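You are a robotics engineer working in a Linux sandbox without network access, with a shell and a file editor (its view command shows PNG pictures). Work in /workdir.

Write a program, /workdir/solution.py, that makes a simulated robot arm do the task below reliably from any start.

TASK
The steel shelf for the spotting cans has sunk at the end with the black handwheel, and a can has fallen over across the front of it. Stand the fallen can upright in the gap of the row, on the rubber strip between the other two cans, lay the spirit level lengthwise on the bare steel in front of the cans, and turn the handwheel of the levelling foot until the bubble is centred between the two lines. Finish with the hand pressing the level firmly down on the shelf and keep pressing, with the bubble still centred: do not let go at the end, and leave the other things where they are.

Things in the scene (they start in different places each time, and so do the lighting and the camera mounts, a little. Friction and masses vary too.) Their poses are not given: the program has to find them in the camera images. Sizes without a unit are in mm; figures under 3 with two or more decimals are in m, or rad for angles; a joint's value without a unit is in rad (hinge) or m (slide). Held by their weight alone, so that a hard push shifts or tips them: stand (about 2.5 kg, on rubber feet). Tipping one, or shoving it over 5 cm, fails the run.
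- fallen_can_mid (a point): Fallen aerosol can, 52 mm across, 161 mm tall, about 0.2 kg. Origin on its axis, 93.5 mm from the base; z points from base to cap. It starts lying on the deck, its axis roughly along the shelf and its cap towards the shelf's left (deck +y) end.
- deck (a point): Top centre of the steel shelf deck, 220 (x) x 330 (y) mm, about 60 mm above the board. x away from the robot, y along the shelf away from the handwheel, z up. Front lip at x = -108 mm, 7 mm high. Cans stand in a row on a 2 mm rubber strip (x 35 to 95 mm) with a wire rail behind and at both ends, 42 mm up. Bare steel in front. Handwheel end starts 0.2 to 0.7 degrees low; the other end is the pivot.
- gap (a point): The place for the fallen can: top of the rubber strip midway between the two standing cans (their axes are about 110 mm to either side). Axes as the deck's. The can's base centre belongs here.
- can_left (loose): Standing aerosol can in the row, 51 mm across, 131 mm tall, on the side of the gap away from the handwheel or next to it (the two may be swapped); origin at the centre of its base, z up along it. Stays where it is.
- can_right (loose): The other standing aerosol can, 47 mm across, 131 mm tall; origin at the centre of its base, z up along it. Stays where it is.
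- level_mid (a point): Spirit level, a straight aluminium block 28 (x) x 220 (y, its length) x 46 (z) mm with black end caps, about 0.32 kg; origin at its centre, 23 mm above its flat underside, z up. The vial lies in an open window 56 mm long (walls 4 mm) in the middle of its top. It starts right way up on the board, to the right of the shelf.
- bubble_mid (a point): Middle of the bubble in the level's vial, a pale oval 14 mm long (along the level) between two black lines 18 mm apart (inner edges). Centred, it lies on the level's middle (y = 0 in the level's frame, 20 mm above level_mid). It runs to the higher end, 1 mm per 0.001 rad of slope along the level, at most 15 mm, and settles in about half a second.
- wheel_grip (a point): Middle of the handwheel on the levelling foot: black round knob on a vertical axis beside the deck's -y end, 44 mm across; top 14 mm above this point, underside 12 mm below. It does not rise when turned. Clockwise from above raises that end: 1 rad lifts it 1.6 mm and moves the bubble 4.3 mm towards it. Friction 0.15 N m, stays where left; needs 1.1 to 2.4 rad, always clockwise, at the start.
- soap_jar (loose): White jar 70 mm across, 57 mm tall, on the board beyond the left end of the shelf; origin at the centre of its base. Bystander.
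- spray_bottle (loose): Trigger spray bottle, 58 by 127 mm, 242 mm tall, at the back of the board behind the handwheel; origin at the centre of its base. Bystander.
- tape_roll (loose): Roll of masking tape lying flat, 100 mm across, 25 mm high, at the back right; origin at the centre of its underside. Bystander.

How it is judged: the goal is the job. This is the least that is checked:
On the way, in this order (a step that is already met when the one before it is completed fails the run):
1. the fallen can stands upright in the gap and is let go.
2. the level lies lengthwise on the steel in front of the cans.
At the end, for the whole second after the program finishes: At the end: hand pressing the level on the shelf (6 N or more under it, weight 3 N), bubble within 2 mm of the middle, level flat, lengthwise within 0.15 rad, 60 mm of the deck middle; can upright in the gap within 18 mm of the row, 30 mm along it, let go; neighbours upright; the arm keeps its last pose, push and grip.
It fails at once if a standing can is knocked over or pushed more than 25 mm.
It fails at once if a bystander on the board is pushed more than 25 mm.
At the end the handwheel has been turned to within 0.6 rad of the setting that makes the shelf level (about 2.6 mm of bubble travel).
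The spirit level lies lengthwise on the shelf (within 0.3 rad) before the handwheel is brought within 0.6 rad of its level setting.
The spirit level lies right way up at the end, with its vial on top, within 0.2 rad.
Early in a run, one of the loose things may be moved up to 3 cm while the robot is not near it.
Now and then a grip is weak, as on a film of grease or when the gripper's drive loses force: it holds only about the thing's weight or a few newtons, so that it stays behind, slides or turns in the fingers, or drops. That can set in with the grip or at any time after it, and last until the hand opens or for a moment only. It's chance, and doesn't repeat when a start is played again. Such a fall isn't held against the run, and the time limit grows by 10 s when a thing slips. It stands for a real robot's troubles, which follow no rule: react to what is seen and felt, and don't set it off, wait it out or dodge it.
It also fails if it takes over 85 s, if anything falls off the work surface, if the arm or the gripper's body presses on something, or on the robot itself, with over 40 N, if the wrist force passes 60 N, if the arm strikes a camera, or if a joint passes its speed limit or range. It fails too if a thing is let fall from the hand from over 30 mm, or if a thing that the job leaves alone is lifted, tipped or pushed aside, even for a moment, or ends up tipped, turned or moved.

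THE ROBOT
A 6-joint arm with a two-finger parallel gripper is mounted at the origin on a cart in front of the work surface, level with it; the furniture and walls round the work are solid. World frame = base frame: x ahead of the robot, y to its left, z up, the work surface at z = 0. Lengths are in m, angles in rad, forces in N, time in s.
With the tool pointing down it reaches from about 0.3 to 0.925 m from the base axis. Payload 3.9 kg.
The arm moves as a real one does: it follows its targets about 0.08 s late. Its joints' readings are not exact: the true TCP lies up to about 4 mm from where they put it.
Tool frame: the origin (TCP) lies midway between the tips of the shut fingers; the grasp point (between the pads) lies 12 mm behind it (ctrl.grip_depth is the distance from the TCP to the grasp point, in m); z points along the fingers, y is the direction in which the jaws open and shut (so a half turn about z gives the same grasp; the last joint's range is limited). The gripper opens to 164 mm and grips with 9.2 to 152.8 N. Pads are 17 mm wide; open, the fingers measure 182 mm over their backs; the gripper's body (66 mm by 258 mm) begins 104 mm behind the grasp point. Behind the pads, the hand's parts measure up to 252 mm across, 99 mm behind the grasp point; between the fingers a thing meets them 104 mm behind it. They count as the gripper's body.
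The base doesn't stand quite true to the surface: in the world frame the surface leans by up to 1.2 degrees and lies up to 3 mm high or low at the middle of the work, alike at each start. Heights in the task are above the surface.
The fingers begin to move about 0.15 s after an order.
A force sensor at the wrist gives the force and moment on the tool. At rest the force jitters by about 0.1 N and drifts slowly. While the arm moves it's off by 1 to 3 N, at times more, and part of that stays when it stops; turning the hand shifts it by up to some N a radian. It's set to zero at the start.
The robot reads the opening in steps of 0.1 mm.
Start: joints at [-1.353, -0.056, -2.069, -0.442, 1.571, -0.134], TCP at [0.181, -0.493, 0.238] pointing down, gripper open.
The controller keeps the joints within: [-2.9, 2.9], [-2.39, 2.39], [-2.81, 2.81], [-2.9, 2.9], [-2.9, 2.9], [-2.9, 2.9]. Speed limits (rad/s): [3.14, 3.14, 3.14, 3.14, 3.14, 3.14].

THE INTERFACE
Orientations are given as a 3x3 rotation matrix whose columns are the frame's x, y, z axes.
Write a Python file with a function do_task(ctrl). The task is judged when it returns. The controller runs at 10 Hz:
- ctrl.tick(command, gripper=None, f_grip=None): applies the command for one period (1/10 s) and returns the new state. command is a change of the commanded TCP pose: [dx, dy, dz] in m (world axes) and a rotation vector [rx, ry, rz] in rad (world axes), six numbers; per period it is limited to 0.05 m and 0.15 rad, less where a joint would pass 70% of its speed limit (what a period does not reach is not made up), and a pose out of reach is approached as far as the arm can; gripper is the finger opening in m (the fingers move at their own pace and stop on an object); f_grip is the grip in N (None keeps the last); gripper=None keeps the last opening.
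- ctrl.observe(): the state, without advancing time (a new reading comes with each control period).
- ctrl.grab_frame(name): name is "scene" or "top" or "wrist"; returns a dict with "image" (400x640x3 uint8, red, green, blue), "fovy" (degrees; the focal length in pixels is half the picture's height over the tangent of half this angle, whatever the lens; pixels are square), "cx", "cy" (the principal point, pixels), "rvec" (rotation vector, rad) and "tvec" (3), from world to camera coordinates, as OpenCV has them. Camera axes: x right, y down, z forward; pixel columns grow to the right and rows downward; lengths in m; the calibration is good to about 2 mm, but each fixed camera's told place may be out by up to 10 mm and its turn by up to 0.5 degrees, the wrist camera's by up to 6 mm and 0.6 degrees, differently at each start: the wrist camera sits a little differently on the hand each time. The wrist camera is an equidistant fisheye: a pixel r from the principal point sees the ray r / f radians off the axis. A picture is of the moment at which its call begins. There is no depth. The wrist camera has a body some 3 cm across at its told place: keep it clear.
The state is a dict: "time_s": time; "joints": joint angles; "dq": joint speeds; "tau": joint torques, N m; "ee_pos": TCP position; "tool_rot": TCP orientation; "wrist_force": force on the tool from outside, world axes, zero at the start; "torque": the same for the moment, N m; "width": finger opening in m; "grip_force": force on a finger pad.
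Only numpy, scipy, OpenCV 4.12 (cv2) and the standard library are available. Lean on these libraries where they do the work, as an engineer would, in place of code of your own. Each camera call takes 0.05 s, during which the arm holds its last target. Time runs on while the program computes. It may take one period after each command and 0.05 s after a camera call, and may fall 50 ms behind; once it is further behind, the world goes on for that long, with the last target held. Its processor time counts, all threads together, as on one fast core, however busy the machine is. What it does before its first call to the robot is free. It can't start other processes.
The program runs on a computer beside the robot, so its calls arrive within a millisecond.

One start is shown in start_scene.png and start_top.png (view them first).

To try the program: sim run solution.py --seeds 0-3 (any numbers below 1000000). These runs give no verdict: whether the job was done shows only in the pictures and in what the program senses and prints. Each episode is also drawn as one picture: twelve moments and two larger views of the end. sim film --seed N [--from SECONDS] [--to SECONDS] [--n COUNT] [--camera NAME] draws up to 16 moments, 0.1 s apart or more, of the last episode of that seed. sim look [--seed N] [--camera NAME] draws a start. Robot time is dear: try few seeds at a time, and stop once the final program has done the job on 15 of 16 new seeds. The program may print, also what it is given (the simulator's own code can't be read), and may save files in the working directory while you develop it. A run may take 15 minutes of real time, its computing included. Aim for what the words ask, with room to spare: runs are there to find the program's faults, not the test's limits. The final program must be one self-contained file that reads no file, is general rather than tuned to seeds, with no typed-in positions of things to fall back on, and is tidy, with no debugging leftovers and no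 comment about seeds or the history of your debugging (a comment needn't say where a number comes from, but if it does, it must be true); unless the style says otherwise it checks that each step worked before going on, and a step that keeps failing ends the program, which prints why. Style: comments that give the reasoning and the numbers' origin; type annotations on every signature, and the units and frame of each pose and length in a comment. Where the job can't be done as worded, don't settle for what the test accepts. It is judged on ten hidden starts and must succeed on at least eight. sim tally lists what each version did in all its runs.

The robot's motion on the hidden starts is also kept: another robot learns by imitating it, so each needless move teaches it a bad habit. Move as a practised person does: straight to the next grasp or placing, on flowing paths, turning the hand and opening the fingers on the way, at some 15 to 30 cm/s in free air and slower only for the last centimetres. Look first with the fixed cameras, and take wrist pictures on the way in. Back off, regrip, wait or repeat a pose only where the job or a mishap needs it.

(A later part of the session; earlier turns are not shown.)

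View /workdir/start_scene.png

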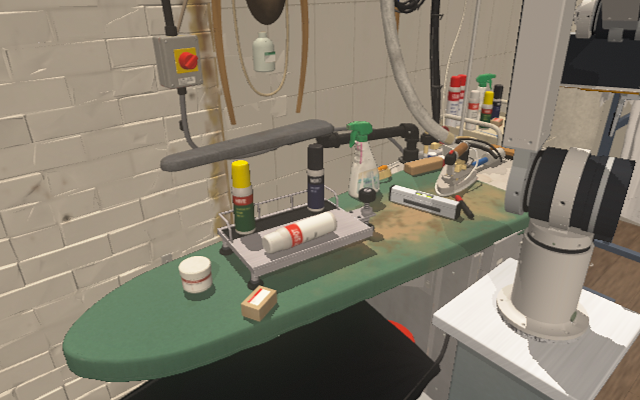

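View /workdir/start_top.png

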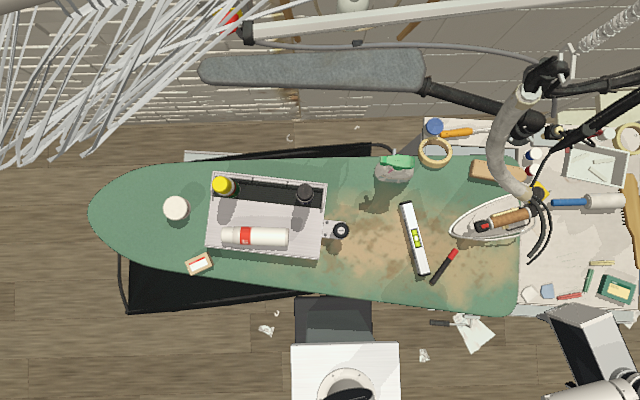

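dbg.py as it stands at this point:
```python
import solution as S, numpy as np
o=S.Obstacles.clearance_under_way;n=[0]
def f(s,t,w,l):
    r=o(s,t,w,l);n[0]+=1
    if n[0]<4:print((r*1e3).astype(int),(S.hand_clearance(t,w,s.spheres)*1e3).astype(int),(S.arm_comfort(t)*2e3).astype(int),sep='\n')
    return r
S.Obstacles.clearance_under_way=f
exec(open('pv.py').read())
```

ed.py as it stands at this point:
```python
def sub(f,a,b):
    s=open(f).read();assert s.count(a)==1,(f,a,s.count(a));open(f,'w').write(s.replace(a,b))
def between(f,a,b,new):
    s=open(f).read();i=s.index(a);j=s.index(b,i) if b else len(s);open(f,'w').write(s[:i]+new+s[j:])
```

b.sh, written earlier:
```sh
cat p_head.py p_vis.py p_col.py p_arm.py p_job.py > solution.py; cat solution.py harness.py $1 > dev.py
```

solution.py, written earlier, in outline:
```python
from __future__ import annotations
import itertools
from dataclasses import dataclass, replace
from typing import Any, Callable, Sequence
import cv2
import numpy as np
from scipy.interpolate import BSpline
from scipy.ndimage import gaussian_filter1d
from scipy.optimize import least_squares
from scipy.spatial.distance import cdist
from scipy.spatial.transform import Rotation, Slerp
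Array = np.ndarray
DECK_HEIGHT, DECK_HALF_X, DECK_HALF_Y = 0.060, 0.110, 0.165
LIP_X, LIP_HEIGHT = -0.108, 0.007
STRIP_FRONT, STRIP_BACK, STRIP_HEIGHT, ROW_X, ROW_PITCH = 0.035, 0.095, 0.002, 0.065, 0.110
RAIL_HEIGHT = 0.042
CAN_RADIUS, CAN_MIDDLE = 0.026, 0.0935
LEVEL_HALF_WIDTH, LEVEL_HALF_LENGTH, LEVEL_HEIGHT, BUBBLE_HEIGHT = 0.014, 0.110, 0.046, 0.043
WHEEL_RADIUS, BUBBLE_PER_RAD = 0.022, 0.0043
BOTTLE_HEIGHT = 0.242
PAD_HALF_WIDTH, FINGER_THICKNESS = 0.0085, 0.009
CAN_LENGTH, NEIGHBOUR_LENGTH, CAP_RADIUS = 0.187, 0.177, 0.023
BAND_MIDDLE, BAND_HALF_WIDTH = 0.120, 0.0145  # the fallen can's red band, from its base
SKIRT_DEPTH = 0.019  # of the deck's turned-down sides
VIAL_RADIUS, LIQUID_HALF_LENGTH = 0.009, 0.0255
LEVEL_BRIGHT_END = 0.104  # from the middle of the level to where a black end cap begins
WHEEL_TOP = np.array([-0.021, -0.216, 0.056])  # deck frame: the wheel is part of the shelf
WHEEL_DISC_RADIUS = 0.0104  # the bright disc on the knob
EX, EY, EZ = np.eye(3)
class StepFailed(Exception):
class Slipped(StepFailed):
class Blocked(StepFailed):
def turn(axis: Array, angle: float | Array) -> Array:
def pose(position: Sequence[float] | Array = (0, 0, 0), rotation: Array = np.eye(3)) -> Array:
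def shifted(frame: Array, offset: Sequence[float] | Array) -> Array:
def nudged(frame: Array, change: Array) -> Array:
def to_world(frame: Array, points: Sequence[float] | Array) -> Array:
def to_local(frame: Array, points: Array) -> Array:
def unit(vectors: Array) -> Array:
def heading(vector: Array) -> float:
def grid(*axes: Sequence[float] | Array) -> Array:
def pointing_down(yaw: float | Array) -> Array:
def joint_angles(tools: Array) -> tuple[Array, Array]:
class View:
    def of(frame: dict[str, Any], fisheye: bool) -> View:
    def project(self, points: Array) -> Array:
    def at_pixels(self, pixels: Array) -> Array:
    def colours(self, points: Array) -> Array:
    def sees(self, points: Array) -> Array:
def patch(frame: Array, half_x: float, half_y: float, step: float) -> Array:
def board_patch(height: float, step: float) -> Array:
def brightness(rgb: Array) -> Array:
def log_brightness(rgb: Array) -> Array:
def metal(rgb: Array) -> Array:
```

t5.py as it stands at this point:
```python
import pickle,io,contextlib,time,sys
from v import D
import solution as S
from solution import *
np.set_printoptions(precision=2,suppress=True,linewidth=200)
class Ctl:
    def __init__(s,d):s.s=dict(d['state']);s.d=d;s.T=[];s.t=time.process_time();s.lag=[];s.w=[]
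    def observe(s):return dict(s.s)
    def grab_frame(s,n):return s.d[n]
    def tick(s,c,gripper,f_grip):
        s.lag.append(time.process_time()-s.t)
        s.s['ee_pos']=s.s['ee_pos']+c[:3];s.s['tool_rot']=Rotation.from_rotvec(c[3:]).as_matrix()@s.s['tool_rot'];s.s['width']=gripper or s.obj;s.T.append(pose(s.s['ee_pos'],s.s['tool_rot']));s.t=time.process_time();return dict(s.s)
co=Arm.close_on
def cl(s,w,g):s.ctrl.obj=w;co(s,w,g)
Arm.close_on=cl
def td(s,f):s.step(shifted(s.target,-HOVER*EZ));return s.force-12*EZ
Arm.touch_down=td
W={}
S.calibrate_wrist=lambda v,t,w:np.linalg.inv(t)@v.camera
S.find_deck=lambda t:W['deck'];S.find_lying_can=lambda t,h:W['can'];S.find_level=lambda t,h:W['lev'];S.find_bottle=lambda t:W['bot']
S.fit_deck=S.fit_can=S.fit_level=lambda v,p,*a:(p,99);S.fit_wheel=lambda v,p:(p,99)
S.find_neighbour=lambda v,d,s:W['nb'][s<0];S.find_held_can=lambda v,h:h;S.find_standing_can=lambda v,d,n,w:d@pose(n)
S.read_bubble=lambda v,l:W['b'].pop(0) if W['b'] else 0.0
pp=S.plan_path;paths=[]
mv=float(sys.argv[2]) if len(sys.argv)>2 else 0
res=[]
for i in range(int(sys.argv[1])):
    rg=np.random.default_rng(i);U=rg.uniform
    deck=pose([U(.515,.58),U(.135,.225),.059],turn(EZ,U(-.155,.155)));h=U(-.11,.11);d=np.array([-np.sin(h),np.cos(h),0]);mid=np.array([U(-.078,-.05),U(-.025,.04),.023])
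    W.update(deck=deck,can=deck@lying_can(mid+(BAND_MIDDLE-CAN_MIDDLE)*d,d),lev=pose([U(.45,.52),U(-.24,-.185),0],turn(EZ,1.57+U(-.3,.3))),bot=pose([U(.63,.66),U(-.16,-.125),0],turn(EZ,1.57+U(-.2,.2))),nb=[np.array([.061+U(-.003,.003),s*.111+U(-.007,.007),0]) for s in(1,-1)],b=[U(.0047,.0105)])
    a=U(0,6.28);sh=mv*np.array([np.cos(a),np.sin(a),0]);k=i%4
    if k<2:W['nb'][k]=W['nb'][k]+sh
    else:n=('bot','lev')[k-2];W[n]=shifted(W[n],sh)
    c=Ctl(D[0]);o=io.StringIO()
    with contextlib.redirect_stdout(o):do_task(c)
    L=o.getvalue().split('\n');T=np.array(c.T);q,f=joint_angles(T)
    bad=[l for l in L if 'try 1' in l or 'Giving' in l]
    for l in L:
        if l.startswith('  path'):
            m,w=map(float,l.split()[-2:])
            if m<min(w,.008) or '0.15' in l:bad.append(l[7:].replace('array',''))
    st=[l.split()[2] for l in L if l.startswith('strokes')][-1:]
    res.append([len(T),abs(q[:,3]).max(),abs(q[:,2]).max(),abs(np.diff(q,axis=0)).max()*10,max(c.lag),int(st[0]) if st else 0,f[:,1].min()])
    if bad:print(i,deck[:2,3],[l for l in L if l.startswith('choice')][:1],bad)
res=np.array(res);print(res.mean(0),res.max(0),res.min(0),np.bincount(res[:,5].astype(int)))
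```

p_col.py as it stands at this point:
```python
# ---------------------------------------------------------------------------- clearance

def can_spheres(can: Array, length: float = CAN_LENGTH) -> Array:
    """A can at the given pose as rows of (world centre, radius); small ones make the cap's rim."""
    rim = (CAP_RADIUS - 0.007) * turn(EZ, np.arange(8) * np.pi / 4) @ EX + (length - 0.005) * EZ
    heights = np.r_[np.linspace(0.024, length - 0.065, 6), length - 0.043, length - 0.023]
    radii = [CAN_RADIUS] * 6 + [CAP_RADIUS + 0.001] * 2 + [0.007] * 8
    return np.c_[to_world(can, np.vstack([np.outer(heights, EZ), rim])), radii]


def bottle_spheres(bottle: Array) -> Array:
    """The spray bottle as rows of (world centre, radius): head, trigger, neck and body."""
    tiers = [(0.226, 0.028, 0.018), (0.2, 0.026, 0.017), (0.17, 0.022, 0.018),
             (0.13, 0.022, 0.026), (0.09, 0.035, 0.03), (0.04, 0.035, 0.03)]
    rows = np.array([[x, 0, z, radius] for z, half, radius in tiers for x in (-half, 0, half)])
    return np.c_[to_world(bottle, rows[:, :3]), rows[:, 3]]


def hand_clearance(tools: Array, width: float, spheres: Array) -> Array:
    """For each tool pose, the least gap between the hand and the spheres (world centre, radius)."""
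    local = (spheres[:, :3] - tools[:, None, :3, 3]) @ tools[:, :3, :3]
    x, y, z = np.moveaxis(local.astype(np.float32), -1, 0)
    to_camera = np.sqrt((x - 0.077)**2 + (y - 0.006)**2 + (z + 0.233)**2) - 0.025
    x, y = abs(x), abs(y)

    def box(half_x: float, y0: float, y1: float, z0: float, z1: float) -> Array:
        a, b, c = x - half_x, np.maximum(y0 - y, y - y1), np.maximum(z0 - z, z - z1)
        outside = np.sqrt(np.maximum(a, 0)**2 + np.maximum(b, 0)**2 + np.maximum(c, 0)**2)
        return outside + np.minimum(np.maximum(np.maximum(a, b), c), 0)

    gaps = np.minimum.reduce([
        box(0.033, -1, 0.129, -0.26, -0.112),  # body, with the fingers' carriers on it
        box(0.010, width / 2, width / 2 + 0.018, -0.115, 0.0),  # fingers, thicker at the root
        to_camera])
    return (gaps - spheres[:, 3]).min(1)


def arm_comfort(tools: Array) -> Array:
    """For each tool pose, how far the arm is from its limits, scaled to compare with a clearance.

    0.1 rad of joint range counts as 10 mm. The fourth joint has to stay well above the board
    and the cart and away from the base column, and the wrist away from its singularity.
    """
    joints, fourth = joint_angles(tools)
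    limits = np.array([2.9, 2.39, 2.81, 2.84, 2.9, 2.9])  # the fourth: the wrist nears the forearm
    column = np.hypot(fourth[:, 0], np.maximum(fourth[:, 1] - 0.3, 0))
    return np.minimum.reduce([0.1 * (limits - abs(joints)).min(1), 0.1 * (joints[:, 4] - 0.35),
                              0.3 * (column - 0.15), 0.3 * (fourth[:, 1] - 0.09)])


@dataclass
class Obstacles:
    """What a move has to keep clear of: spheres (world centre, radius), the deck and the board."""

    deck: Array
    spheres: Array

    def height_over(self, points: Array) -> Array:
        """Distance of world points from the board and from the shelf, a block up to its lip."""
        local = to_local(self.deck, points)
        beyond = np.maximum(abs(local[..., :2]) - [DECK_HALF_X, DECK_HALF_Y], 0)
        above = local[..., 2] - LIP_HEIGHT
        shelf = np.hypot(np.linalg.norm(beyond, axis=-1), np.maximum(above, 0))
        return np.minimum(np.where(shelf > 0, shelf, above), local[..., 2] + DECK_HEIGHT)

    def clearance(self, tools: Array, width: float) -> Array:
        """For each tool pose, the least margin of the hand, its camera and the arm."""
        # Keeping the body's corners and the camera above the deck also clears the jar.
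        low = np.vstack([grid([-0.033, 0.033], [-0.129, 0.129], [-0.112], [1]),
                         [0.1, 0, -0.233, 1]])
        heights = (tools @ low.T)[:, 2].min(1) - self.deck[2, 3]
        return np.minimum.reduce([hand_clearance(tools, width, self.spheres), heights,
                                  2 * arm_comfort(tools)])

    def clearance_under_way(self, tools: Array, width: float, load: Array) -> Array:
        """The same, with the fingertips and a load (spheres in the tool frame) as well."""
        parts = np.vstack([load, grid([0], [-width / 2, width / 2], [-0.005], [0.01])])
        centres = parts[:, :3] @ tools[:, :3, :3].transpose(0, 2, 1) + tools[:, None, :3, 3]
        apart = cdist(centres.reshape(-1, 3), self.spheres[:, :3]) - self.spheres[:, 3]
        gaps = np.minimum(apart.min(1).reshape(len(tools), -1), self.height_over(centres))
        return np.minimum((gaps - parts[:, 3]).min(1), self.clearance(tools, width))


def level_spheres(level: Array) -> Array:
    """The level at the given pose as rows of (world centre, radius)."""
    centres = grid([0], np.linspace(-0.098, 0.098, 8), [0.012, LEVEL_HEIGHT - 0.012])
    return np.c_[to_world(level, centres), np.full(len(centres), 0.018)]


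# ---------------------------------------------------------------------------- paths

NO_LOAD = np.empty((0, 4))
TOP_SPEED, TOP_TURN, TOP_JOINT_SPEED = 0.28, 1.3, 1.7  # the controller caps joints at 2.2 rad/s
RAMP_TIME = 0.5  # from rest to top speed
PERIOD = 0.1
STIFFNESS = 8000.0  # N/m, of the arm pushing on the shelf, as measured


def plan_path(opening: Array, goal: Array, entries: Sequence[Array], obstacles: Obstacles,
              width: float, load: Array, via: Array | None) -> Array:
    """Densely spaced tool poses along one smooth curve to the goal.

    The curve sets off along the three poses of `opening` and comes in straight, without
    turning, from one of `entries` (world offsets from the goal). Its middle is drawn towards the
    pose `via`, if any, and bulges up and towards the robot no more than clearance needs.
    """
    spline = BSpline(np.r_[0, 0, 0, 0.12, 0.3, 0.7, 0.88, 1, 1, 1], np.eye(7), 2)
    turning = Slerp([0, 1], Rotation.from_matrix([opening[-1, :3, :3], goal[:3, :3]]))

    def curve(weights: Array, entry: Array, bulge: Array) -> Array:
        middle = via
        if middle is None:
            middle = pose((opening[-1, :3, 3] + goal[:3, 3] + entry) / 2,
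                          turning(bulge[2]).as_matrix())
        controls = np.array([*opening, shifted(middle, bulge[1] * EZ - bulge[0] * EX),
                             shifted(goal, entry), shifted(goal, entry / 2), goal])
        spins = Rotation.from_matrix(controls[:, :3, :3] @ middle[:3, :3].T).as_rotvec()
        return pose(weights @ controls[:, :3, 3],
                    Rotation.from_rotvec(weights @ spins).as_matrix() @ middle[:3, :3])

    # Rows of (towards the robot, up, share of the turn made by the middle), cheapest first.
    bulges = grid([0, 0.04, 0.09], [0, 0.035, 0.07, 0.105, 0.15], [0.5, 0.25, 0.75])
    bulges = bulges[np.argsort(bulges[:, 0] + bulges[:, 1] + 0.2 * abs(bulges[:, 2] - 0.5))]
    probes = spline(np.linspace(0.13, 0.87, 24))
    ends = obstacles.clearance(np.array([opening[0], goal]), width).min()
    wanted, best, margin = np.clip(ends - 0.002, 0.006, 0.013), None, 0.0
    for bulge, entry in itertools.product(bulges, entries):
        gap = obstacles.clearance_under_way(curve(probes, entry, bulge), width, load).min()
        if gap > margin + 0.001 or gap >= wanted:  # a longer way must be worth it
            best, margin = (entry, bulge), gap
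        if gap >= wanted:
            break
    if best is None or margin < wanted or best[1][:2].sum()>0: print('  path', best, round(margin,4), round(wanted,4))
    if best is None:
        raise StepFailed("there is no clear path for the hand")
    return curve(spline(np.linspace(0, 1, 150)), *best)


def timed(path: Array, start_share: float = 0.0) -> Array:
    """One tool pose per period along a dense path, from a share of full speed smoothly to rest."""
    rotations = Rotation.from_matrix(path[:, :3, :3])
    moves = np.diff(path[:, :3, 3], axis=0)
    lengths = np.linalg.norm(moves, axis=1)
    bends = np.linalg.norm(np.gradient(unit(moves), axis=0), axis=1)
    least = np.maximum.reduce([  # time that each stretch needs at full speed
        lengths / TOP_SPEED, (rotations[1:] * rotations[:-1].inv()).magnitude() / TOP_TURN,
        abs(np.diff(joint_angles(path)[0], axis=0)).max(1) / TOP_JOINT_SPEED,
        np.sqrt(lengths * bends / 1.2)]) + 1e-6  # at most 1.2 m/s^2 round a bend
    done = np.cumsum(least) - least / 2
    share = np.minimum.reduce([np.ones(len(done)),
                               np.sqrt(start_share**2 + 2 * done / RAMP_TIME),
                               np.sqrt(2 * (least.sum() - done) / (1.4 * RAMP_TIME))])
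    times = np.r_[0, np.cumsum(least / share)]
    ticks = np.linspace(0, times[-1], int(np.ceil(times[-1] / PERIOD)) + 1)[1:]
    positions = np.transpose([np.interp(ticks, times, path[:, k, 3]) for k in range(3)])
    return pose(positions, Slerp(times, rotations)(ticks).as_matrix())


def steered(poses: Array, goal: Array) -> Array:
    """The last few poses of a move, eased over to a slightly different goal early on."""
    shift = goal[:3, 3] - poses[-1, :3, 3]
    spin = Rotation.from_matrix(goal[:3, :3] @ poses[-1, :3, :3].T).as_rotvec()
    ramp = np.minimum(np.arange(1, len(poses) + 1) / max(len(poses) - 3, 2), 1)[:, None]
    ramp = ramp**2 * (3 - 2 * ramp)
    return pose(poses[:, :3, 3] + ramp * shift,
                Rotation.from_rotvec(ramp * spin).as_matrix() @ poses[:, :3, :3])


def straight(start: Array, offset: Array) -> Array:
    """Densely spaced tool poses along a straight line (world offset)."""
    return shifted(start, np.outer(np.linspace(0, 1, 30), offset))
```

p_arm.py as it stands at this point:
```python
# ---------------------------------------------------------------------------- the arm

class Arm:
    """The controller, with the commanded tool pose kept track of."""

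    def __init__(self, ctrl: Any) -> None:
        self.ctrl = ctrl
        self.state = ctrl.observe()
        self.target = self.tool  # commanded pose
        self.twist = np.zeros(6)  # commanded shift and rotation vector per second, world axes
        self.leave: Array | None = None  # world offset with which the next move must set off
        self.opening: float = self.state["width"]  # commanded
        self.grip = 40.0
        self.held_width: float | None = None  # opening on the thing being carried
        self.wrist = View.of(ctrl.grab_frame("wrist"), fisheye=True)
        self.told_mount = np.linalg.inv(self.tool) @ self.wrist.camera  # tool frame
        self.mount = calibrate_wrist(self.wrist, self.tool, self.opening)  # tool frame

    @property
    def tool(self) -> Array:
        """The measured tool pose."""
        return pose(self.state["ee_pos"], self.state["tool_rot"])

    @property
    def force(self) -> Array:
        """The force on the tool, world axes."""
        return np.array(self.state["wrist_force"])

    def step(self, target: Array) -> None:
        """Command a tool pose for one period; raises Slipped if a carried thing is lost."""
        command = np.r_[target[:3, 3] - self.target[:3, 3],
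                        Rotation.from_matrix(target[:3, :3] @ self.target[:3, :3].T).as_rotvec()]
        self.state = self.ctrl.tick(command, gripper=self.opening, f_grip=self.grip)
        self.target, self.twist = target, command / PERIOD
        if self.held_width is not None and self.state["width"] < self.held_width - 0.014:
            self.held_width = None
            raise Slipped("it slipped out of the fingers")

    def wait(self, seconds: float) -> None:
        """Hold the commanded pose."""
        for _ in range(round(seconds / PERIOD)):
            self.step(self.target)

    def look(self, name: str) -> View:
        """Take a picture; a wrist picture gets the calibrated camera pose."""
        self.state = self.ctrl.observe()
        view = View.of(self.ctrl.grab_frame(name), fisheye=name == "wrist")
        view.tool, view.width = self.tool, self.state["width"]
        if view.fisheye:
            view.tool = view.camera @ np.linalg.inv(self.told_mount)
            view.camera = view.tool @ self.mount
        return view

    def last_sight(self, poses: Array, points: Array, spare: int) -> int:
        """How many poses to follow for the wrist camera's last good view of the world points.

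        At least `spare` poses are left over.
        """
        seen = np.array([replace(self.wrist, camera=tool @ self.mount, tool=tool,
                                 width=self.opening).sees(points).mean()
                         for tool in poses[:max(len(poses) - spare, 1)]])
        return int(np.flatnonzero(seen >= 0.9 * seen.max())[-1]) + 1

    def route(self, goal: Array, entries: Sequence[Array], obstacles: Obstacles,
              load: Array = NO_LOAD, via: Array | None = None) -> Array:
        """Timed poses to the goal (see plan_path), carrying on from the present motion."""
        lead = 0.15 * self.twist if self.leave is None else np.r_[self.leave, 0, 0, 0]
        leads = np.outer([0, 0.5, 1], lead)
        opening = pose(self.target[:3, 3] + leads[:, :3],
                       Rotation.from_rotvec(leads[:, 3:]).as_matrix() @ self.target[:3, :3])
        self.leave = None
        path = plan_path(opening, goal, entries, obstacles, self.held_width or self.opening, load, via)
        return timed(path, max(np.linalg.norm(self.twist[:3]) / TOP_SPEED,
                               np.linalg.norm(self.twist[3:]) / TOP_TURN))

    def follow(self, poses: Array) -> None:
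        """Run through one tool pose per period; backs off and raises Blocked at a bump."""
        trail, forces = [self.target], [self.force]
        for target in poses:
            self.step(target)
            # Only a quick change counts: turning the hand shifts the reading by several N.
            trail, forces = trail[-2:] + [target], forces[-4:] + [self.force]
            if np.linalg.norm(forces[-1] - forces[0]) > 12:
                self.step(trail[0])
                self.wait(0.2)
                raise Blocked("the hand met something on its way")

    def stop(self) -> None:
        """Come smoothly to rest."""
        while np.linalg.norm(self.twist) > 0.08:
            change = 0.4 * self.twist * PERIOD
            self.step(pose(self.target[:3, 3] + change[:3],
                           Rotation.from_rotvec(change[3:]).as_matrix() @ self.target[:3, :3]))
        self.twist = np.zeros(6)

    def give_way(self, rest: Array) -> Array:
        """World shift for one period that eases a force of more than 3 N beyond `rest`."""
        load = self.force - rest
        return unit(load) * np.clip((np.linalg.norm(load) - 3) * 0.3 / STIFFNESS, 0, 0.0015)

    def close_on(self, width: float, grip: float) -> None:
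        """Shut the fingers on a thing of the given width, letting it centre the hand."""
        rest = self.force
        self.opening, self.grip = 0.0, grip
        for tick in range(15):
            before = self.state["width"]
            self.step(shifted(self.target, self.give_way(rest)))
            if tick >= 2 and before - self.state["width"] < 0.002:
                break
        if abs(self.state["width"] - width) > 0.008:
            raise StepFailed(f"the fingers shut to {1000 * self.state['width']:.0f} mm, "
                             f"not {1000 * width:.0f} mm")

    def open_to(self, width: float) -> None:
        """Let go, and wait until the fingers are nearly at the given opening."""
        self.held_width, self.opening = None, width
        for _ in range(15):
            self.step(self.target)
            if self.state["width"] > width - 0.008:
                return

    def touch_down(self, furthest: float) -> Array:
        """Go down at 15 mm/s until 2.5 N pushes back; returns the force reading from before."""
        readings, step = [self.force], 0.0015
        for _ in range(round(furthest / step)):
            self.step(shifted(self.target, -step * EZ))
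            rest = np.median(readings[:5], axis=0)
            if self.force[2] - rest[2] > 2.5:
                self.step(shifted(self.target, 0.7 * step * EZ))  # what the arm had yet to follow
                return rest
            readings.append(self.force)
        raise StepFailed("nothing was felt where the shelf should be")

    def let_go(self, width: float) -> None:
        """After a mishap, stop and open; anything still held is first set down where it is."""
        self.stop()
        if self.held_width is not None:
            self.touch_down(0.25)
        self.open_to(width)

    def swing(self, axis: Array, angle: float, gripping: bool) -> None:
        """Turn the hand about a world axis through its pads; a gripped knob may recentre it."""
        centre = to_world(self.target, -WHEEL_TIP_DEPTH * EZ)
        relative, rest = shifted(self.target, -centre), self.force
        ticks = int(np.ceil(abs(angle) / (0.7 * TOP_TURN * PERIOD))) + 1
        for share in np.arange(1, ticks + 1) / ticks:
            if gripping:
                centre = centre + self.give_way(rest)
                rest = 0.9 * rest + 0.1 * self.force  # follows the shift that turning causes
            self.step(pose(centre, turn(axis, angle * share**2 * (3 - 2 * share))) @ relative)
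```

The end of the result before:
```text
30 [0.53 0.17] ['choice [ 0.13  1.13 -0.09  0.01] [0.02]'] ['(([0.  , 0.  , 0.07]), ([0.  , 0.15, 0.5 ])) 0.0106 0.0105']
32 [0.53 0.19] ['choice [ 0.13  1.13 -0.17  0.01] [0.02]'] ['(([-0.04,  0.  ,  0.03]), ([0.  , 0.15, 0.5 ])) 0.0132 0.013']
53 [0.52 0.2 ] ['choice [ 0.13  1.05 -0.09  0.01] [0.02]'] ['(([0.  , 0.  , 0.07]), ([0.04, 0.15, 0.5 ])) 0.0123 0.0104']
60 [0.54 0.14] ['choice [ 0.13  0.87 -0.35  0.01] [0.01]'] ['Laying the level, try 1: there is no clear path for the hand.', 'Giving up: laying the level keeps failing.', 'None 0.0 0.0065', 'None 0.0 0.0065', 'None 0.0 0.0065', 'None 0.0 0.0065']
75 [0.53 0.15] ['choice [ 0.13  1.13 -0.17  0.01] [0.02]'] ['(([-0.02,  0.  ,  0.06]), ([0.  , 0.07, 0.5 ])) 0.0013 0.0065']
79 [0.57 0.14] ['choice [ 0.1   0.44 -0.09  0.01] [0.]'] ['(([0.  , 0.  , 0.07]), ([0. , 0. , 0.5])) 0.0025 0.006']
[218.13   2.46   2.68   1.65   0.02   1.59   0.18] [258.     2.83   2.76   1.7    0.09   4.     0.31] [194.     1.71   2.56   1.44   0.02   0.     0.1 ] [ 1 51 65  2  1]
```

```bash
cd /workdir; cat > dbg.py <<'E'
import solution as S, numpy as np,sys
o=S.Obstacles.clearance_under_way;n=[0]
def f(s,t,w,l):
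    r=o(s,t,w,l)
    if len(l)==16 and w<.03:
        n[0]+=1
        if n[0] in(1,3,9,30):print((r*1e3).astype(int),(S.hand_clearance(t,w,s.spheres)*1e3).astype(int),(S.arm_comfort(t)*2e3).astype(int),t[0,:3,3],W['bot'][:2,3],W['lev'][:2,:],sep='\n',file=sys.stderr)
    return r
S.Obstacles.clearance_under_way=f
exec(open('t5.py').read().replace('range(int(sys.argv[1]))','[int(sys.argv[1])]'))
E
python3 dbg.py 60 2>&1 | head -28
```

```text
Traceback (most recent call last):
  File "/workdir/dbg.py", line 10, in <module>
    exec(open('t5.py').read().replace('range(int(sys.argv[1]))','[int(sys.argv[1])]'))
    ~~~~^^^^^^^^^^^^^^^^^^^^^^^^^^^^^^^^^^^^^^^^^^^^^^^^^^^^^^^^^^^^^^^^^^^^^^^^^^^^^^
  File "<string>", line 35, in <module>
  File "/workdir/solution.py", line 1542, in do_task
    attempt(job.stand_can, "Standing the can")
    ~~~~~~~^^^^^^^^^^^^^^^^^^^^^^^^^^^^^^^^^^^
  File "/workdir/solution.py", line 1532, in attempt
    return step(count > 0)
  File "/workdir/solution.py", line 1336, in stand_can
    self.grasp_can()
    ~~~~~~~~~~~~~~^^
  File "/workdir/solution.py", line 1237, in grasp_can
    poses = route(self.deck @ pose([-0.13, short, 0.21], pointing_down(0.4) @ turn(EY, 0.4)))
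  File "/workdir/solution.py", line 1229, in route
    return arm.route(grasp, entries, self.obstacles(can_spheres(self.can)), via=via)
           ~~~~~~~~~^^^^^^^^^^^^^^^^^^^^^^^^^^^^^^^^^^^^^^^^^^^^^^^^^^^^^^^^^^^^^^^^
  File "/workdir/solution.py", line 914, in route
    path = plan_path(opening, goal, entries, obstacles, self.held_width or self.opening, load, via)
  File "/workdir/solution.py", line 797, in plan_path
    gap = obstacles.clearance_under_way(curve(probes, entry, bulge), width, load).min()
          ~~~~~~~~~~~~~~~~~~~~~~~~~~~~~^^^^^^^^^^^^^^^^^^^^^^^^^^^^^^^^^^^^^^^^^^
  File "/workdir/dbg.py", line 4, in f
    r=o(s,t,w,l)
TypeError: '_io.StringIO' object is not callable
```

```bash
cd /workdir; sed -i 's/^o=S/oo=S/; s/r=o(s/r=oo(s/; s/^def f(/def ff(/; s/under_way=f$/under_way=ff/; s/n=\[0\]/nn=[0]/; s/n\[0\]+=/nn[0]+=/; s/if n\[0\]/if nn[0]/' dbg.py; python3 dbg.py 60 2>&1 | head -28; wc -l p_*.py; grep -h "^def \|^class " solution.py | cut -d'(' -f1| sort | uniq -d
```

```text
[  0   0   0   2   8  14   1 -12 -25 -21 -17 -17   1  22  25  26  32  30  29  28  28  28  28  28]
[55 52 47 39 27 14  1  0  3  8 11 17 28 44 40 41 46 52 54 51 51 51 49 45]
[98 97 94 90 86 80 73 67 61 56 51 47 43 39 36 34 32 30 29 28 28 28 28 28]
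[ 0.49 -0.19  0.09]
[ 0.64 -0.14]
[[ 0.06 -1.    0.    0.52]
 [ 1.    0.06  0.   -0.19]]
[  0   1   2   6  15  15   3 -15 -23 -15   0   7  21  26  23  22  22  22  23  25  26  27  27  28]
[55 52 47 39 27 15  6  8 12 11 14 22 33 47 52 48 51 58 59 54 53 52 49 45]
[98 96 93 88 82 74 65 57 50 43 37 33 29 26 23 22 22 22 23 25 26 27 27 28]
[ 0.49 -0.19  0.09]
[ 0.64 -0.14]
[[ 0.06 -1.    0.    0.52]
 [ 1.    0.06  0.   -0.19]]
[  0   1   0   2   7  15  10  -2  -8  -4  -4 -23 -21   1  23  15  20  35  37  33  31  29  28  28]
[55 52 47 40 30 20 14 17 22 28 32 37 45 57 56 55 58 62 65 56 53 52 49 45]
[98 97 96 93 91 87 84 80 77 73 70 66 62 58 54 50 45 41 37 33 31 29 28 28]
[ 0.49 -0.19  0.09]
[ 0.64 -0.14]
[[ 0.06 -1.    0.    0.52]
 [ 1.    0.06  0.   -0.19]]
[  0   1   4  12  28  17  -1 -10  -1  15  15  10   6   4   3   3   5   9  13  18  22  25  27  28]
[55 52 47 39 31 26 31 38 41 43 48 57 66 76 81 81 83 82 74 65 60 56 50 45]
[98 96 91 84 75 64 51 40 30 22 15 10  6  4  3  3  5  9 13 18 22 25 27 28]
[ 0.49 -0.19  0.09]
[ 0.64 -0.14]
[[ 0.06 -1.    0.    0.52]
 [ 1.    0.06  0.   -0.19]]
  152 p_arm.py
  173 p_col.py
  143 p_head.py
  552 p_job.py
  526 p_vis.py
 1546 total
```

```bash
cd /workdir; python3 - <<'E'
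from ed import *
sub('p_col.py','''        gap = obstacles.clearance_under_way(curve(probes, entry, bulge), width, load).min()
''','''        gaps = obstacles.clearance_under_way(curve(probes, entry, bulge), width, load)
        # A tight start cannot be helped, as long as the hand gets out of it.
        gap = (gaps + max(wanted - gaps[0], 0) * np.clip(1.5 - np.arange(24) / 4, 0, 1)).min()
''')
E
sh b.sh;python3 t5.py 120; python3 t5.py 120 .03
```

```text
30 [0.53 0.17] ['choice [ 0.13  1.13 -0.09  0.01] [0.02]'] ['(([0.  , 0.  , 0.07]), ([0.  , 0.15, 0.5 ])) 0.0106 0.0105']
32 [0.53 0.19] ['choice [ 0.13  1.13 -0.17  0.01] [0.02]'] ['(([-0.04,  0.  ,  0.03]), ([0.  , 0.15, 0.5 ])) 0.0132 0.013']
53 [0.52 0.2 ] ['choice [ 0.13  1.05 -0.09  0.01] [0.02]'] ['(([0.  , 0.  , 0.07]), ([0.04, 0.15, 0.5 ])) 0.0123 0.0104']
[217.87   2.46   2.68   1.65   0.02   1.6    0.18] [258.     2.83   2.76   1.7    0.09   4.     0.31] [194.     1.71   2.56   1.44   0.02   1.     0.1 ] [ 0 52 65  2  1]
21 [0.57 0.19] ['choice [ 0.13  1.13 -0.17  0.01] [0.02]'] ['Standing the can, try 1: there is no clear path for the hand.', 'Giving up: standing the can keeps failing.', 'None 0.0 0.0105', 'None 0.0 0.0105', 'None 0.0 0.0105', 'None 0.0 0.0105']
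25 [0.53 0.14] ['choice [ 0.07  0.52 -0.09  0.01] [0.01]'] ['(([0.  , 0.  , 0.07]), ([0.04, 0.15, 0.5 ])) 0.0075 0.006']
28 [0.57 0.21] [] ['Standing the can, try 1: the hand has no room to grasp the can.', 'Giving up: standing the can keeps failing.']
29 [0.52 0.18] ['choice [ 0.07  0.52 -0.09  0.01] [0.02]'] ['(([0.  , 0.  , 0.07]), ([0.04, 0.15, 0.75])) 0.0124 0.01']
30 [0.53 0.17] ['choice [ 0.13  1.13 -0.09  0.01] [0.02]'] ['(([0.  , 0.  , 0.07]), ([0.  , 0.15, 0.5 ])) 0.0106 0.0105']
36 [0.53 0.17] [] ['Standing the can, try 1: the hand has no room to grasp the can.', 'Giving up: standing the can keeps failing.']
38 [0.55 0.16] ['choice [ 0.04  0.7  -0.3   0.01] [0.02]'] ['(([-0.02,  0.  ,  0.06]), ([0.09, 0.07, 0.25])) 0.0051 0.0065']
40 [0.56 0.2 ] ['choice [ 0.13  1.05 -0.17  0.01] [0.02]'] ['Standing the can, try 1: there is no clear path for the hand.', 'Giving up: standing the can keeps failing.', 'None 0.0 0.0104', 'None 0.0 0.01', 'None 0.0 0.01', 'None 0.0 0.01']
48 [0.54 0.19] ['choice [ 0.13  1.05 -0.17  0.01] [0.02]'] ['Standing the can, try 1: there is no clear path for the hand.', 'Giving up: standing the can keeps failing.', 'None 0.0 0.01', 'None 0.0 0.01', 'None 0.0 0.01', 'None 0.0 0.01']
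52 [0.56 0.19] ['choice [ 0.13  1.13 -0.24  0.01] [0.01]'] ['(([-0.04, -0.  ,  0.03]), ([0.  , 0.15, 0.25])) 0.0047 0.006']
65 [0.52 0.18] ['choice [ 0.07  0.52 -0.35  0.01] [0.01]'] ['(([0.  , 0.  , 0.07]), ([0.04, 0.15, 0.75])) 0.0113 0.01']
80 [0.56 0.14] ['choice [ 0.07  0.52 -0.35  0.01] [0.]'] ['Standing the can, try 1: the hand has no room to grasp the can.']
88 [0.53 0.2 ] [] ['Standing the can, try 1: the hand has no room to grasp the can.', 'Giving up: standing the can keeps failing.']
89 [0.55 0.2 ] ['choice [ 0.13  0.96 -0.35  0.01] [0.01]'] ['Standing the can, try 1: there is no clear path for the hand.', 'Giving up: standing the can keeps failing.', 'None 0.0 0.0103', 'None 0.0 0.0105', 'None 0.0 0.0105', 'None 0.0 0.0105']
97 [0.56 0.17] ['choice [ 0.13  1.13 -0.    0.01] [0.02]'] ['(([0.  , 0.  , 0.07]), ([0.  , 0.15, 0.5 ])) 0.0011 0.0105']
101 [0.58 0.17] ['choice [ 0.13  1.05 -0.    0.01] [0.02]'] ['Standing the can, try 1: there is no clear path for the hand.', 'Giving up: standing the can keeps failing.', 'None 0.0 0.0104', 'None 0.0 0.0104', 'None 0.0 0.0104', 'None 0.0 0.0104']
[216.74   2.34   2.67   1.63   0.02   1.48   0.19] [277.     2.83   2.76   1.7    0.09   4.     0.5 ] [68.    0.69  2.53  0.91  0.01  0.    0.1 ] [ 8 49 61  1  1]
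```

```bash
cd /workdir; python3 - <<'E'
from ed import *
between('p_col.py','def plan_path','def timed','''def plan_path(start: Array, lead: Array, goal: Array, entries: Sequence[Array],
              obstacles: Obstacles, width: float, load: Array, via: Array | None) -> Array:
    """Densely spaced tool poses along one smooth curve from start to goal.

    The curve sets off along `lead` (a shift and a rotation vector, world axes) and comes in
    straight, without turning, from one of `entries` (world offsets from the goal). Its middle
    is drawn towards the pose `via`, if any, and bulges no more than clearance needs.
    """
    spline = BSpline(np.r_[0, 0, 0, 0.12, 0.3, 0.7, 0.88, 1, 1, 1], np.eye(7), 2)

    def curve(weights: Array, entry: Array, shape: Array) -> Array:
        back, up, turned, stretch = shape
        leads = np.outer([0, 0.5, stretch], lead)
        opening = pose(start[:3, 3] + leads[:, :3],
                       Rotation.from_rotvec(leads[:, 3:]).as_matrix() @ start[:3, :3])
        middle = via
        if middle is None:
            turning = Slerp([0, 1], Rotation.from_matrix([opening[-1, :3, :3], goal[:3, :3]]))
            middle = pose((opening[-1, :3, 3] + goal[:3, 3] + entry) / 2, turning(turned).as_matrix())
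        controls = np.array([*opening, shifted(middle, up * EZ - back * EX),
                             shifted(goal, entry), shifted(goal, entry / 2), goal])
        spins = Rotation.from_matrix(controls[:, :3, :3] @ middle[:3, :3].T).as_rotvec()
        return pose(weights @ controls[:, :3, 3],
                    Rotation.from_rotvec(weights @ spins).as_matrix() @ middle[:3, :3])

    # Rows of (bulge towards the robot, bulge up, share of the turn made by the middle, stretch
    # of the lead), the most direct first.
    shapes = grid([0, 0.04, 0.09], [0, 0.035, 0.07, 0.105, 0.15], [0.5, 0.25, 0.75], [1, 1.7])
    shapes = shapes[np.argsort(abs(shapes - shapes[0]) @ [1, 1, 0.2, 0.08])]
    probes = spline(np.linspace(0.13, 0.87, 24))
    early = np.clip(1.5 - np.arange(len(probes)) / 4, 0, 1)
    ends = obstacles.clearance(np.array([start, goal]), width).min()
    wanted, best, margin = np.clip(ends - 0.002, 0.006, 0.013), None, 0.0
    for shape, entry in itertools.product(shapes, entries):
        gaps = obstacles.clearance_under_way(curve(probes, entry, shape), width, load)
        # A tight start cannot be helped, as long as the hand gets out of it.
        gap = (gaps + early * max(wanted - gaps[0], 0)).min()
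        if gap > margin + 0.001 or gap >= wanted:  # a longer way must be worth it
            best, margin = (entry, shape), gap
        if gap >= wanted:
            break
    if best is None or margin < wanted or best[1][:2].sum()>0.075 or best[1][3]>1: print('  path', best, round(margin,4), round(wanted,4))
    if best is None:
        raise StepFailed("there is no clear path for the hand")
    return curve(spline(np.linspace(0, 1, 150)), *best)


''')
between('p_arm.py','        leads = np.outer','        return timed','''        self.leave = None
        path = plan_path(self.target, lead, goal, entries, obstacles,
                         self.held_width or self.opening, load, via)
''')
E
sh b.sh;python3 t5.py 120; python3 t5.py 120 .03
cat > hk.py <<'E'
# emulated mishaps, one per seed: (which grip, ticks after it, duration, opening)
PLAN={116861:(1,12,3,.0535),114332:(2,12,30,.04),122504:(3,6,30,.046),106991:(1,16,30,.06),116553:(1,20,30,.06),113575:(1,4,2,.0525),77839:(1,13,2,.0525),86141:(2,22,30,.04)}
def HOOK(s,g,f):
    key=int(abs([f for n,_,f in s.fr if n=='top'][0]['tvec'][0])*1e6);k,t,d,w=PLAN[key]
    if g==0 and getattr(s,'pg',1)!=0:s.k=getattr(s,'k',0)+1;s.n=-3
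    s.pg=g
    if g==0:
        s.n+=1
        if s.k==k and t<=s.n<t+d:
            if s.n==t:print('>>> emulated slip',s.log[-1]['time_s'])
            return w,9.2
        if s.k==k and k<3 and s.n>=t+d:return 0,f
    return g,f
E
sed -i 's/(1,16,30,.06)/(1,16,4,.06)/; s/(1,20,30,.06)/(1,20,4,.06)/; s/(2,12,30,.04)/(2,12,4,.04)/; s/(2,22,30,.04)/(2,20,4,.04)/' hk.py
sh b.sh hk.py; sim run dev.py --seeds 0-7 | grep -v "^    nb\|^    bubble\|^    deck\|^    scene\|^    roll\|^    strokes\|^    wheel\|drawn"
```

```text
[218.94   2.46   2.68   1.65   0.02   1.6    0.18] [258.     2.83   2.76   1.7    0.03   4.     0.31] [195.     1.71   2.55   1.41   0.02   1.     0.1 ] [ 0 52 65  2  1]
28 [0.57 0.21] [] ['Standing the can, try 1: the hand has no room to grasp the can.', 'Giving up: standing the can keeps failing.']
29 [0.52 0.18] ['choice [ 0.07  0.52 -0.09  0.01] [0.02]'] ['(([0.  , 0.  , 0.07]), ([0.04, 0.15, 0.75, 1.  ])) 0.0124 0.01']
36 [0.53 0.17] [] ['Standing the can, try 1: the hand has no room to grasp the can.', 'Giving up: standing the can keeps failing.']
48 [0.54 0.19] ['choice [ 0.13  1.05 -0.17  0.01] [0.02]'] ['(([0.  , 0.  , 0.07]), ([0.  , 0.15, 0.5 , 1.7 ])) 0.0081 0.01']
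65 [0.52 0.18] ['choice [ 0.07  0.52 -0.35  0.01] [0.01]'] ['(([0.  , 0.  , 0.07]), ([0.04, 0.15, 0.75, 1.  ])) 0.0113 0.01']
80 [0.56 0.14] ['choice [ 0.07  0.52 -0.35  0.01] [0.]'] ['Standing the can, try 1: the hand has no room to grasp the can.']
88 [0.53 0.2 ] [] ['Standing the can, try 1: the hand has no room to grasp the can.', 'Giving up: standing the can keeps failing.']
89 [0.55 0.2 ] ['choice [ 0.13  0.96 -0.35  0.01] [0.01]'] ['(([0.  , 0.  , 0.07]), ([0.  , 0.15, 0.5 , 1.7 ])) 0.0103 0.0103']
[215.65   2.39   2.67   1.62   0.02   1.57   0.19] [257.     2.83   2.76   1.7    0.06   4.     0.5 ] [68.    0.69  2.53  0.91  0.02  0.    0.1 ] [ 3 50 64  2  1]
seed 0: ran (33.14 s, 0.24 s of it while the program computed)
  peaks (forces smoothed over 0.04 s; joint_speed as a share of its limit): {'wrist_N': 13.83, 'joint_speed': 0.54}
  printed:
    can 78 [-0.0567 -0.1157  0.0224] [-0.0566 -0.1146  0.026 ] 0.015931048096869738
    choice [ 0.045   0.6981 -0.2967  0.009 ] [0.0266]
    held 0 0.0 12.3 12.3
       fit 26 0.023 0.0036
    >>> emulated slip 5.5
    Standing the can, try 1: it slipped out of the fingers.
    can 49 [-0.0287 -0.0827  0.0261] [-0.0274 -0.0818  0.026 ] 0.009745813753669785
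    choice [0.06   0.5236 0.1745 0.013 ] [0.0104]
      path (array([-0.0395,  0.0059,  0.0301]), array([0.  , 0.07, 0.25, 1.7 ])) 0.0078 0.0106
    held -6 -0.009 10.0 8.3
       fit 30 0.003 0.0044
    held -6 -0.009 10.9 8.9
       fit 31 0.012 0.003
    can down [ 0.0655  0.0042 -0.0026]
      path (array([0.  , 0.  , 0.07]), array([0.   , 0.035, 0.5  , 1.7  ])) 0.0101 0.0077
    stands [ 0.0022 -0.0016  0.    ]
    level 32 [ 0.5132 -0.2249  0.0029] [ 0.5117 -0.224   0.0033] -0.005551836103445895 5 15
      path (array([-0.0172,  0.    ,  0.0575]), array([0. , 0. , 0.5, 1.7])) 0.0085 0.0065
    level down [0.0017 0.0004 0.0007]
    read 26 [-0.0452 -0.0007 -0.0014] 0.0014724363611750516 0.0058000000000000005
    read 26 [-0.0452  0.002  -0.0009] 0.004148536397944133 0.0001
    Done: pressing with 11.9 N, bubble -0.2 mm from centre.
    stand moved 49 [ 0.0002 -0.0001] 0.0001
    key 116861
seed 1: ran (22.45 s, 0.05 s of it while the program computed)
  peaks (forces smoothed over 0.04 s; joint_speed as a share of its limit): {'wrist_N': 6.65, 'joint_speed': 0.45}
  printed:
    can 57 [-0.0678 -0.0711  0.0216] [-0.0646 -0.068   0.026 ] -0.008460383521623038
    choice [ 0.132   0.8727 -0.3491  0.009 ] [0.01]
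    held -6 -0.009 0.6 -0.8
    held 12 0.0 9.0 7.9
       fit 39 0.04 0.0046
    can down [ 0.0661  0.0001 -0.0011]
    stands [ 0.0001  0.001  -0.    ]
    level 21 [ 0.4825 -0.227   0.0018] [ 0.4834 -0.2215  0.004 ] 0.011864539285637798 5 14
      path (array([-0.0172,  0.    ,  0.0575]), array([0. , 0. , 0.5, 1.7])) 0.0213 0.0065
    >>> emulated slip 13.05
    Laying the level, try 1: it slipped out of the fingers.
    Laying the level, try 2: the level is not to be seen with its vial up.
    Laying the level, try 3: the level is not to be seen with its vial up.
    Laying the level, try 4: the level is not to be seen with its vial up.
    Giving up: laying the level keeps failing.
    stand moved 57 [-0. -0.] 0.0002
    key 114332
seed 2: ran (31.7 s, 0.05 s of it while the program computed)
  peaks (forces smoothed over 0.04 s; joint_speed as a share of its limit): {'wrist_N': 18.21, 'joint_speed': 0.54}
  printed:
    can 60 [-0.0631 -0.0775  0.0223] [-0.0625 -0.0755  0.026 ] 0.01022002539742739
    choice [ 0.06    0.7854 -0.3491  0.009 ] [0.0137]
    held -6 -0.018 9.7 6.7
       fit 25 0.003 0.0044
    held -6 -0.018 11.2 5.9
       fit 27 0.012 0.0062
    can down [ 0.0655 -0.0005 -0.0013]
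      path (array([0.  , 0.  , 0.07]), array([0.04, 0.07, 0.5 , 1.  ])) 0.0101 0.0099
    stands [-0.0068  0.0033  0.    ]
    level 31 [ 0.5071 -0.1879  0.0029] [ 0.5071 -0.1858  0.0028] -0.005493112601220762 3 13
      path (array([-0.0172,  0.    ,  0.0575]), array([0.04, 0.  , 0.5 , 1.7 ])) 0.0143 0.0065
    level down [0.0017 0.0004 0.0022]
    read 26 [-0.0496 -0.0017 -0.    ] 0.014264150676795382 0.007200000000000001
    >>> emulated slip 18.45
    read 29 [-0.0468  0.002  -0.0005] 0.014598417590639533 0.0063
    Centring the bubble, try 1: the bubble is 6.3 mm off centre.
    read 30 [-0.0478  0.0022  0.0004] 0.014147008948901798 0.0001
    Done: pressing with 11.9 N, bubble 0.0 mm from centre.
    stand moved 49 [ 0.0005 -0.0008] 0.0014
    key 122504
seed 3: ran (15.29 s, 0.64 s of it while the program computed)
  peaks (forces smoothed over 0.04 s; joint_speed as a share of its limit): {'wrist_N': 6.7, 'joint_speed': 0.44}
  printed:
    can 61 [-0.0664 -0.0839  0.0235] [-0.064  -0.0802  0.026 ] 0.0023398696238732253
    choice [ 0.132   1.0472 -0.0873  0.009 ] [0.0095]
      path (array([-0.04  , -0.0008,  0.03  ]), array([0. , 0. , 0.5, 1.7])) 0.015 0.0075
    held -12 0.0 0.6 0.0
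    >>> emulated slip 6.4
    held -12 -0.026999999999999996 4.5 -4.1
       fit 8 0.054 0.0133
       fit 29 0.057 0.0363
    The can has shifted in the fingers; allowing for that.
    Standing the can, try 1: it slipped out of the fingers.
    can 34 [-0.0003 -0.0288  0.    ] [ 0.0003 -0.0214  0.    ] 0.0
    choice [ 0.12    0.7854 -3.4907  0.013 ] [0.0264]
      path None 0.0 0.006
    Standing the can, try 2: there is no clear path for the hand.
    can 33 [-0.0003 -0.0288 -0.    ] [ 0.0003 -0.0214  0.    ] 0.0
    choice [ 0.12    0.7854 -3.4907  0.013 ] [0.0264]
      path None 0.0 0.006
    Standing the can, try 3: there is no clear path for the hand.
    can 32 [-0.0002 -0.0289 -0.    ] [ 0.0003 -0.0214 -0.    ] 0.0
    choice [ 0.12    0.7854 -3.4907  0.013 ] [0.0264]
      path None 0.0 0.006
    Standing the can, try 4: there is no clear path for the hand.
    Giving up: standing the can keeps failing.
    stand moved 60 [ 0.     -0.0001] -0.001
    key 106991
seed 4: ran (27.4 s)
  peaks (forces smoothed over 0.04 s; joint_speed as a share of its limit): {'wrist_N': 14.29, 'joint_speed': 0.53}
  printed:
    can 59 [-0.0607 -0.0727  0.0227] [-0.0606 -0.0692  0.026 ] 0.02310217893065647
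    choice [ 0.045   0.6981 -0.3491  0.009 ] [0.0122]
    held 0 0.0 10.0 10.0
       fit 31 0.021 0.0034
    >>> emulated slip 6.75
    held 0 0.0 10.3 10.3
       fit 32 0.012 0.0023
    can down [0.0657 0.0031 0.0104]
    stands None
    Standing the can, try 1: the can is not standing in the gap.
    Standing the can, try 2: the can is nowhere to be seen at rest.
    Standing the can, try 3: the can is nowhere to be seen at rest.
    Standing the can, try 4: the can is nowhere to be seen at rest.
    Giving up: standing the can keeps failing.
    stand moved 54 [0.0003 0.0002] 0.0025
    key 116553
seed 5: ran (36.37 s, 0.07 s of it while the program computed)
  peaks (forces smoothed over 0.04 s; joint_speed as a share of its limit): {'wrist_N': 12.78, 'joint_speed': 0.52}
  printed:
    can 84 [-0.0639 -0.0603  0.0236] [-0.0636 -0.0565  0.026 ] 0.016531698075895607
    choice [ 0.132   1.0472 -0.      0.009 ] [0.025]
      path (array([-0.0398,  0.0027,  0.0301]), array([0. , 0. , 0.5, 1.7])) 0.0193 0.013
    >>> emulated slip 5.4667
    held 0 0.0 0.0 0.0
    Standing the can, try 1: it slipped out of the fingers.
    can 45 [-0.0629 -0.0573  0.0242] [-0.0633 -0.0529  0.026 ] 0.03339831149713102
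    choice [ 0.132   1.1345 -0.      0.009 ] [0.0261]
      path (array([-0.0398,  0.0027,  0.0301]), array([0. , 0. , 0.5, 1.7])) 0.0144 0.013
    held 0 0.0 0.0 0.0
    held 6 0.0 9.0 5.2
       fit 27 0.027 0.0078
    can down [ 0.0667  0.0037 -0.0006]
    stands [-0.0011  0.0054  0.    ]
    level 28 [ 0.4516 -0.2006 -0.0007] [ 0.4521 -0.194   0.0004] 0.008846263258550868 5 14
      path (array([-0.0172,  0.    ,  0.0575]), array([0. , 0. , 0.5, 1.7])) 0.0156 0.0065
    level down [0.0016 0.0004 0.0003]
    read 21 [-0.0445 -0.0012  0.0001] 0.006817293311314521 0.0099
    read 29 [-0.0469  0.0022  0.0004] -0.001136762542751178 0.0002
    Done: pressing with 12.3 N, bubble 0.0 mm from centre.
    stand moved 48 [-0.0001  0.0007] -0.0004
    key 113575
seed 6: ran (27.45 s)
  peaks (forces smoothed over 0.04 s; joint_speed as a share of its limit): {'wrist_N': 19.23, 'joint_speed': 0.52}
  printed:
    can 74 [-0.0704 -0.0599  0.0229] [-0.0697 -0.0559  0.026 ] 0.014271717873205025
    choice [ 0.132   1.0472 -0.      0.009 ] [0.0235]
      path (array([-0.04  ,  0.0017,  0.03  ]), array([0. , 0. , 0.5, 1.7])) 0.0178 0.013
    held 0 0.0 0.0 0.0
    >>> emulated slip 6.15
    held 72 -0.009 13.5 -1.9
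       fit 11 0.071 0.0159
       fit 26 1.083 0.0233
    The can has shifted in the fingers; allowing for that.
    held 6 0.0 20.9 19.2
       fit 42 0.016 0.0014
    can down [ 0.0666 -0.0011  0.0037]
      path (array([0.  , 0.  , 0.07]), array([0.   , 0.105, 0.5  , 1.7  ])) 0.015 0.0088
    stands [-0.0062  0.0081 -0.    ]
    level 25 [ 0.4779 -0.2292  0.0011] [ 0.4757 -0.2261  0.0027] 0.017358913182447866 2 15
      path (array([-0.0172,  0.    ,  0.0575]), array([0. , 0. , 0.5, 1.7])) 0.0143 0.0065
    level down [0.0019 0.0004 0.0009]
    read 23 [-0.051  -0.0023  0.0002] 0.009727207957984043 0.0048000000000000004
    read 25 [-0.0477  0.0007 -0.0002] 0.0068195962658243355 0.0002
    Done: pressing with 12.2 N, bubble 0.0 mm from centre.
    stand moved 52 [ 0.0001 -0.0001] -0.0018
    key 77839
seed 7: ran (42.6 s)
  peaks (forces smoothed over 0.04 s; joint_speed as a share of its limit): {'wrist_N': 16.12, 'joint_speed': 0.51}
  printed:
    can 49 [-0.0668 -0.0661  0.0222] [-0.0648 -0.0629  0.026 ] -0.003374838569716543
    choice [ 0.132   1.0472 -0.      0.009 ] [0.0199]
      path (array([-0.0395,  0.0061,  0.03  ]), array([0. , 0. , 0.5, 1.7])) 0.017 0.013
    held -12 0.0 0.6 0.0
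    held -6 0.0 11.3 10.3
       fit 24 0.019 0.0026
    can down [ 0.0667  0.0002 -0.0005]
    stands [-0.0032  0.0048 -0.    ]
    level 25 [ 0.4813 -0.2085  0.0008] [ 0.4815 -0.2032  0.0009] 0.005893913634332115 4 14
      path (array([-0.0172,  0.    ,  0.0575]), array([0. , 0. , 0.5, 1.7])) 0.013 0.0065
    >>> emulated slip 14.1
    Laying the level, try 1: it slipped out of the fingers.
    level 9 [0.479  0.1085 0.0604] [0.4669 0.1156 0.0588] -0.03779024049417368 4 16
    Laying the level, try 2: the level is not where it was.
    level 23 [0.4827 0.1056 0.06  ] [0.485  0.1064 0.0589] 0.051671579863830086 7 15
    level down [0.0016 0.0004 0.0006]
    read 0 [-0.042 -0.     0.   ] 8.18571900319081e-18 None
    Laying the level, try 3: the level's vial is not to be seen on the shelf.
    level 30 [0.4884 0.1778 0.0611] [0.4876 0.1808 0.0584] -0.1351581809739925 7 19
    level down [0.0013 0.0004 0.0002]
    read 23 [-0.0516  0.0004  0.0002] -0.0024412823024479555 0.009300000000000001
    read 29 [-0.0521  0.0034  0.001 ] -2.0424601174194057e-05 0.0
    Done: pressing with 11.4 N, bubble -0.3 mm from centre.
    stand moved 48 [-0.0001  0.0002] 0.0002
    key 86141
8 run
```

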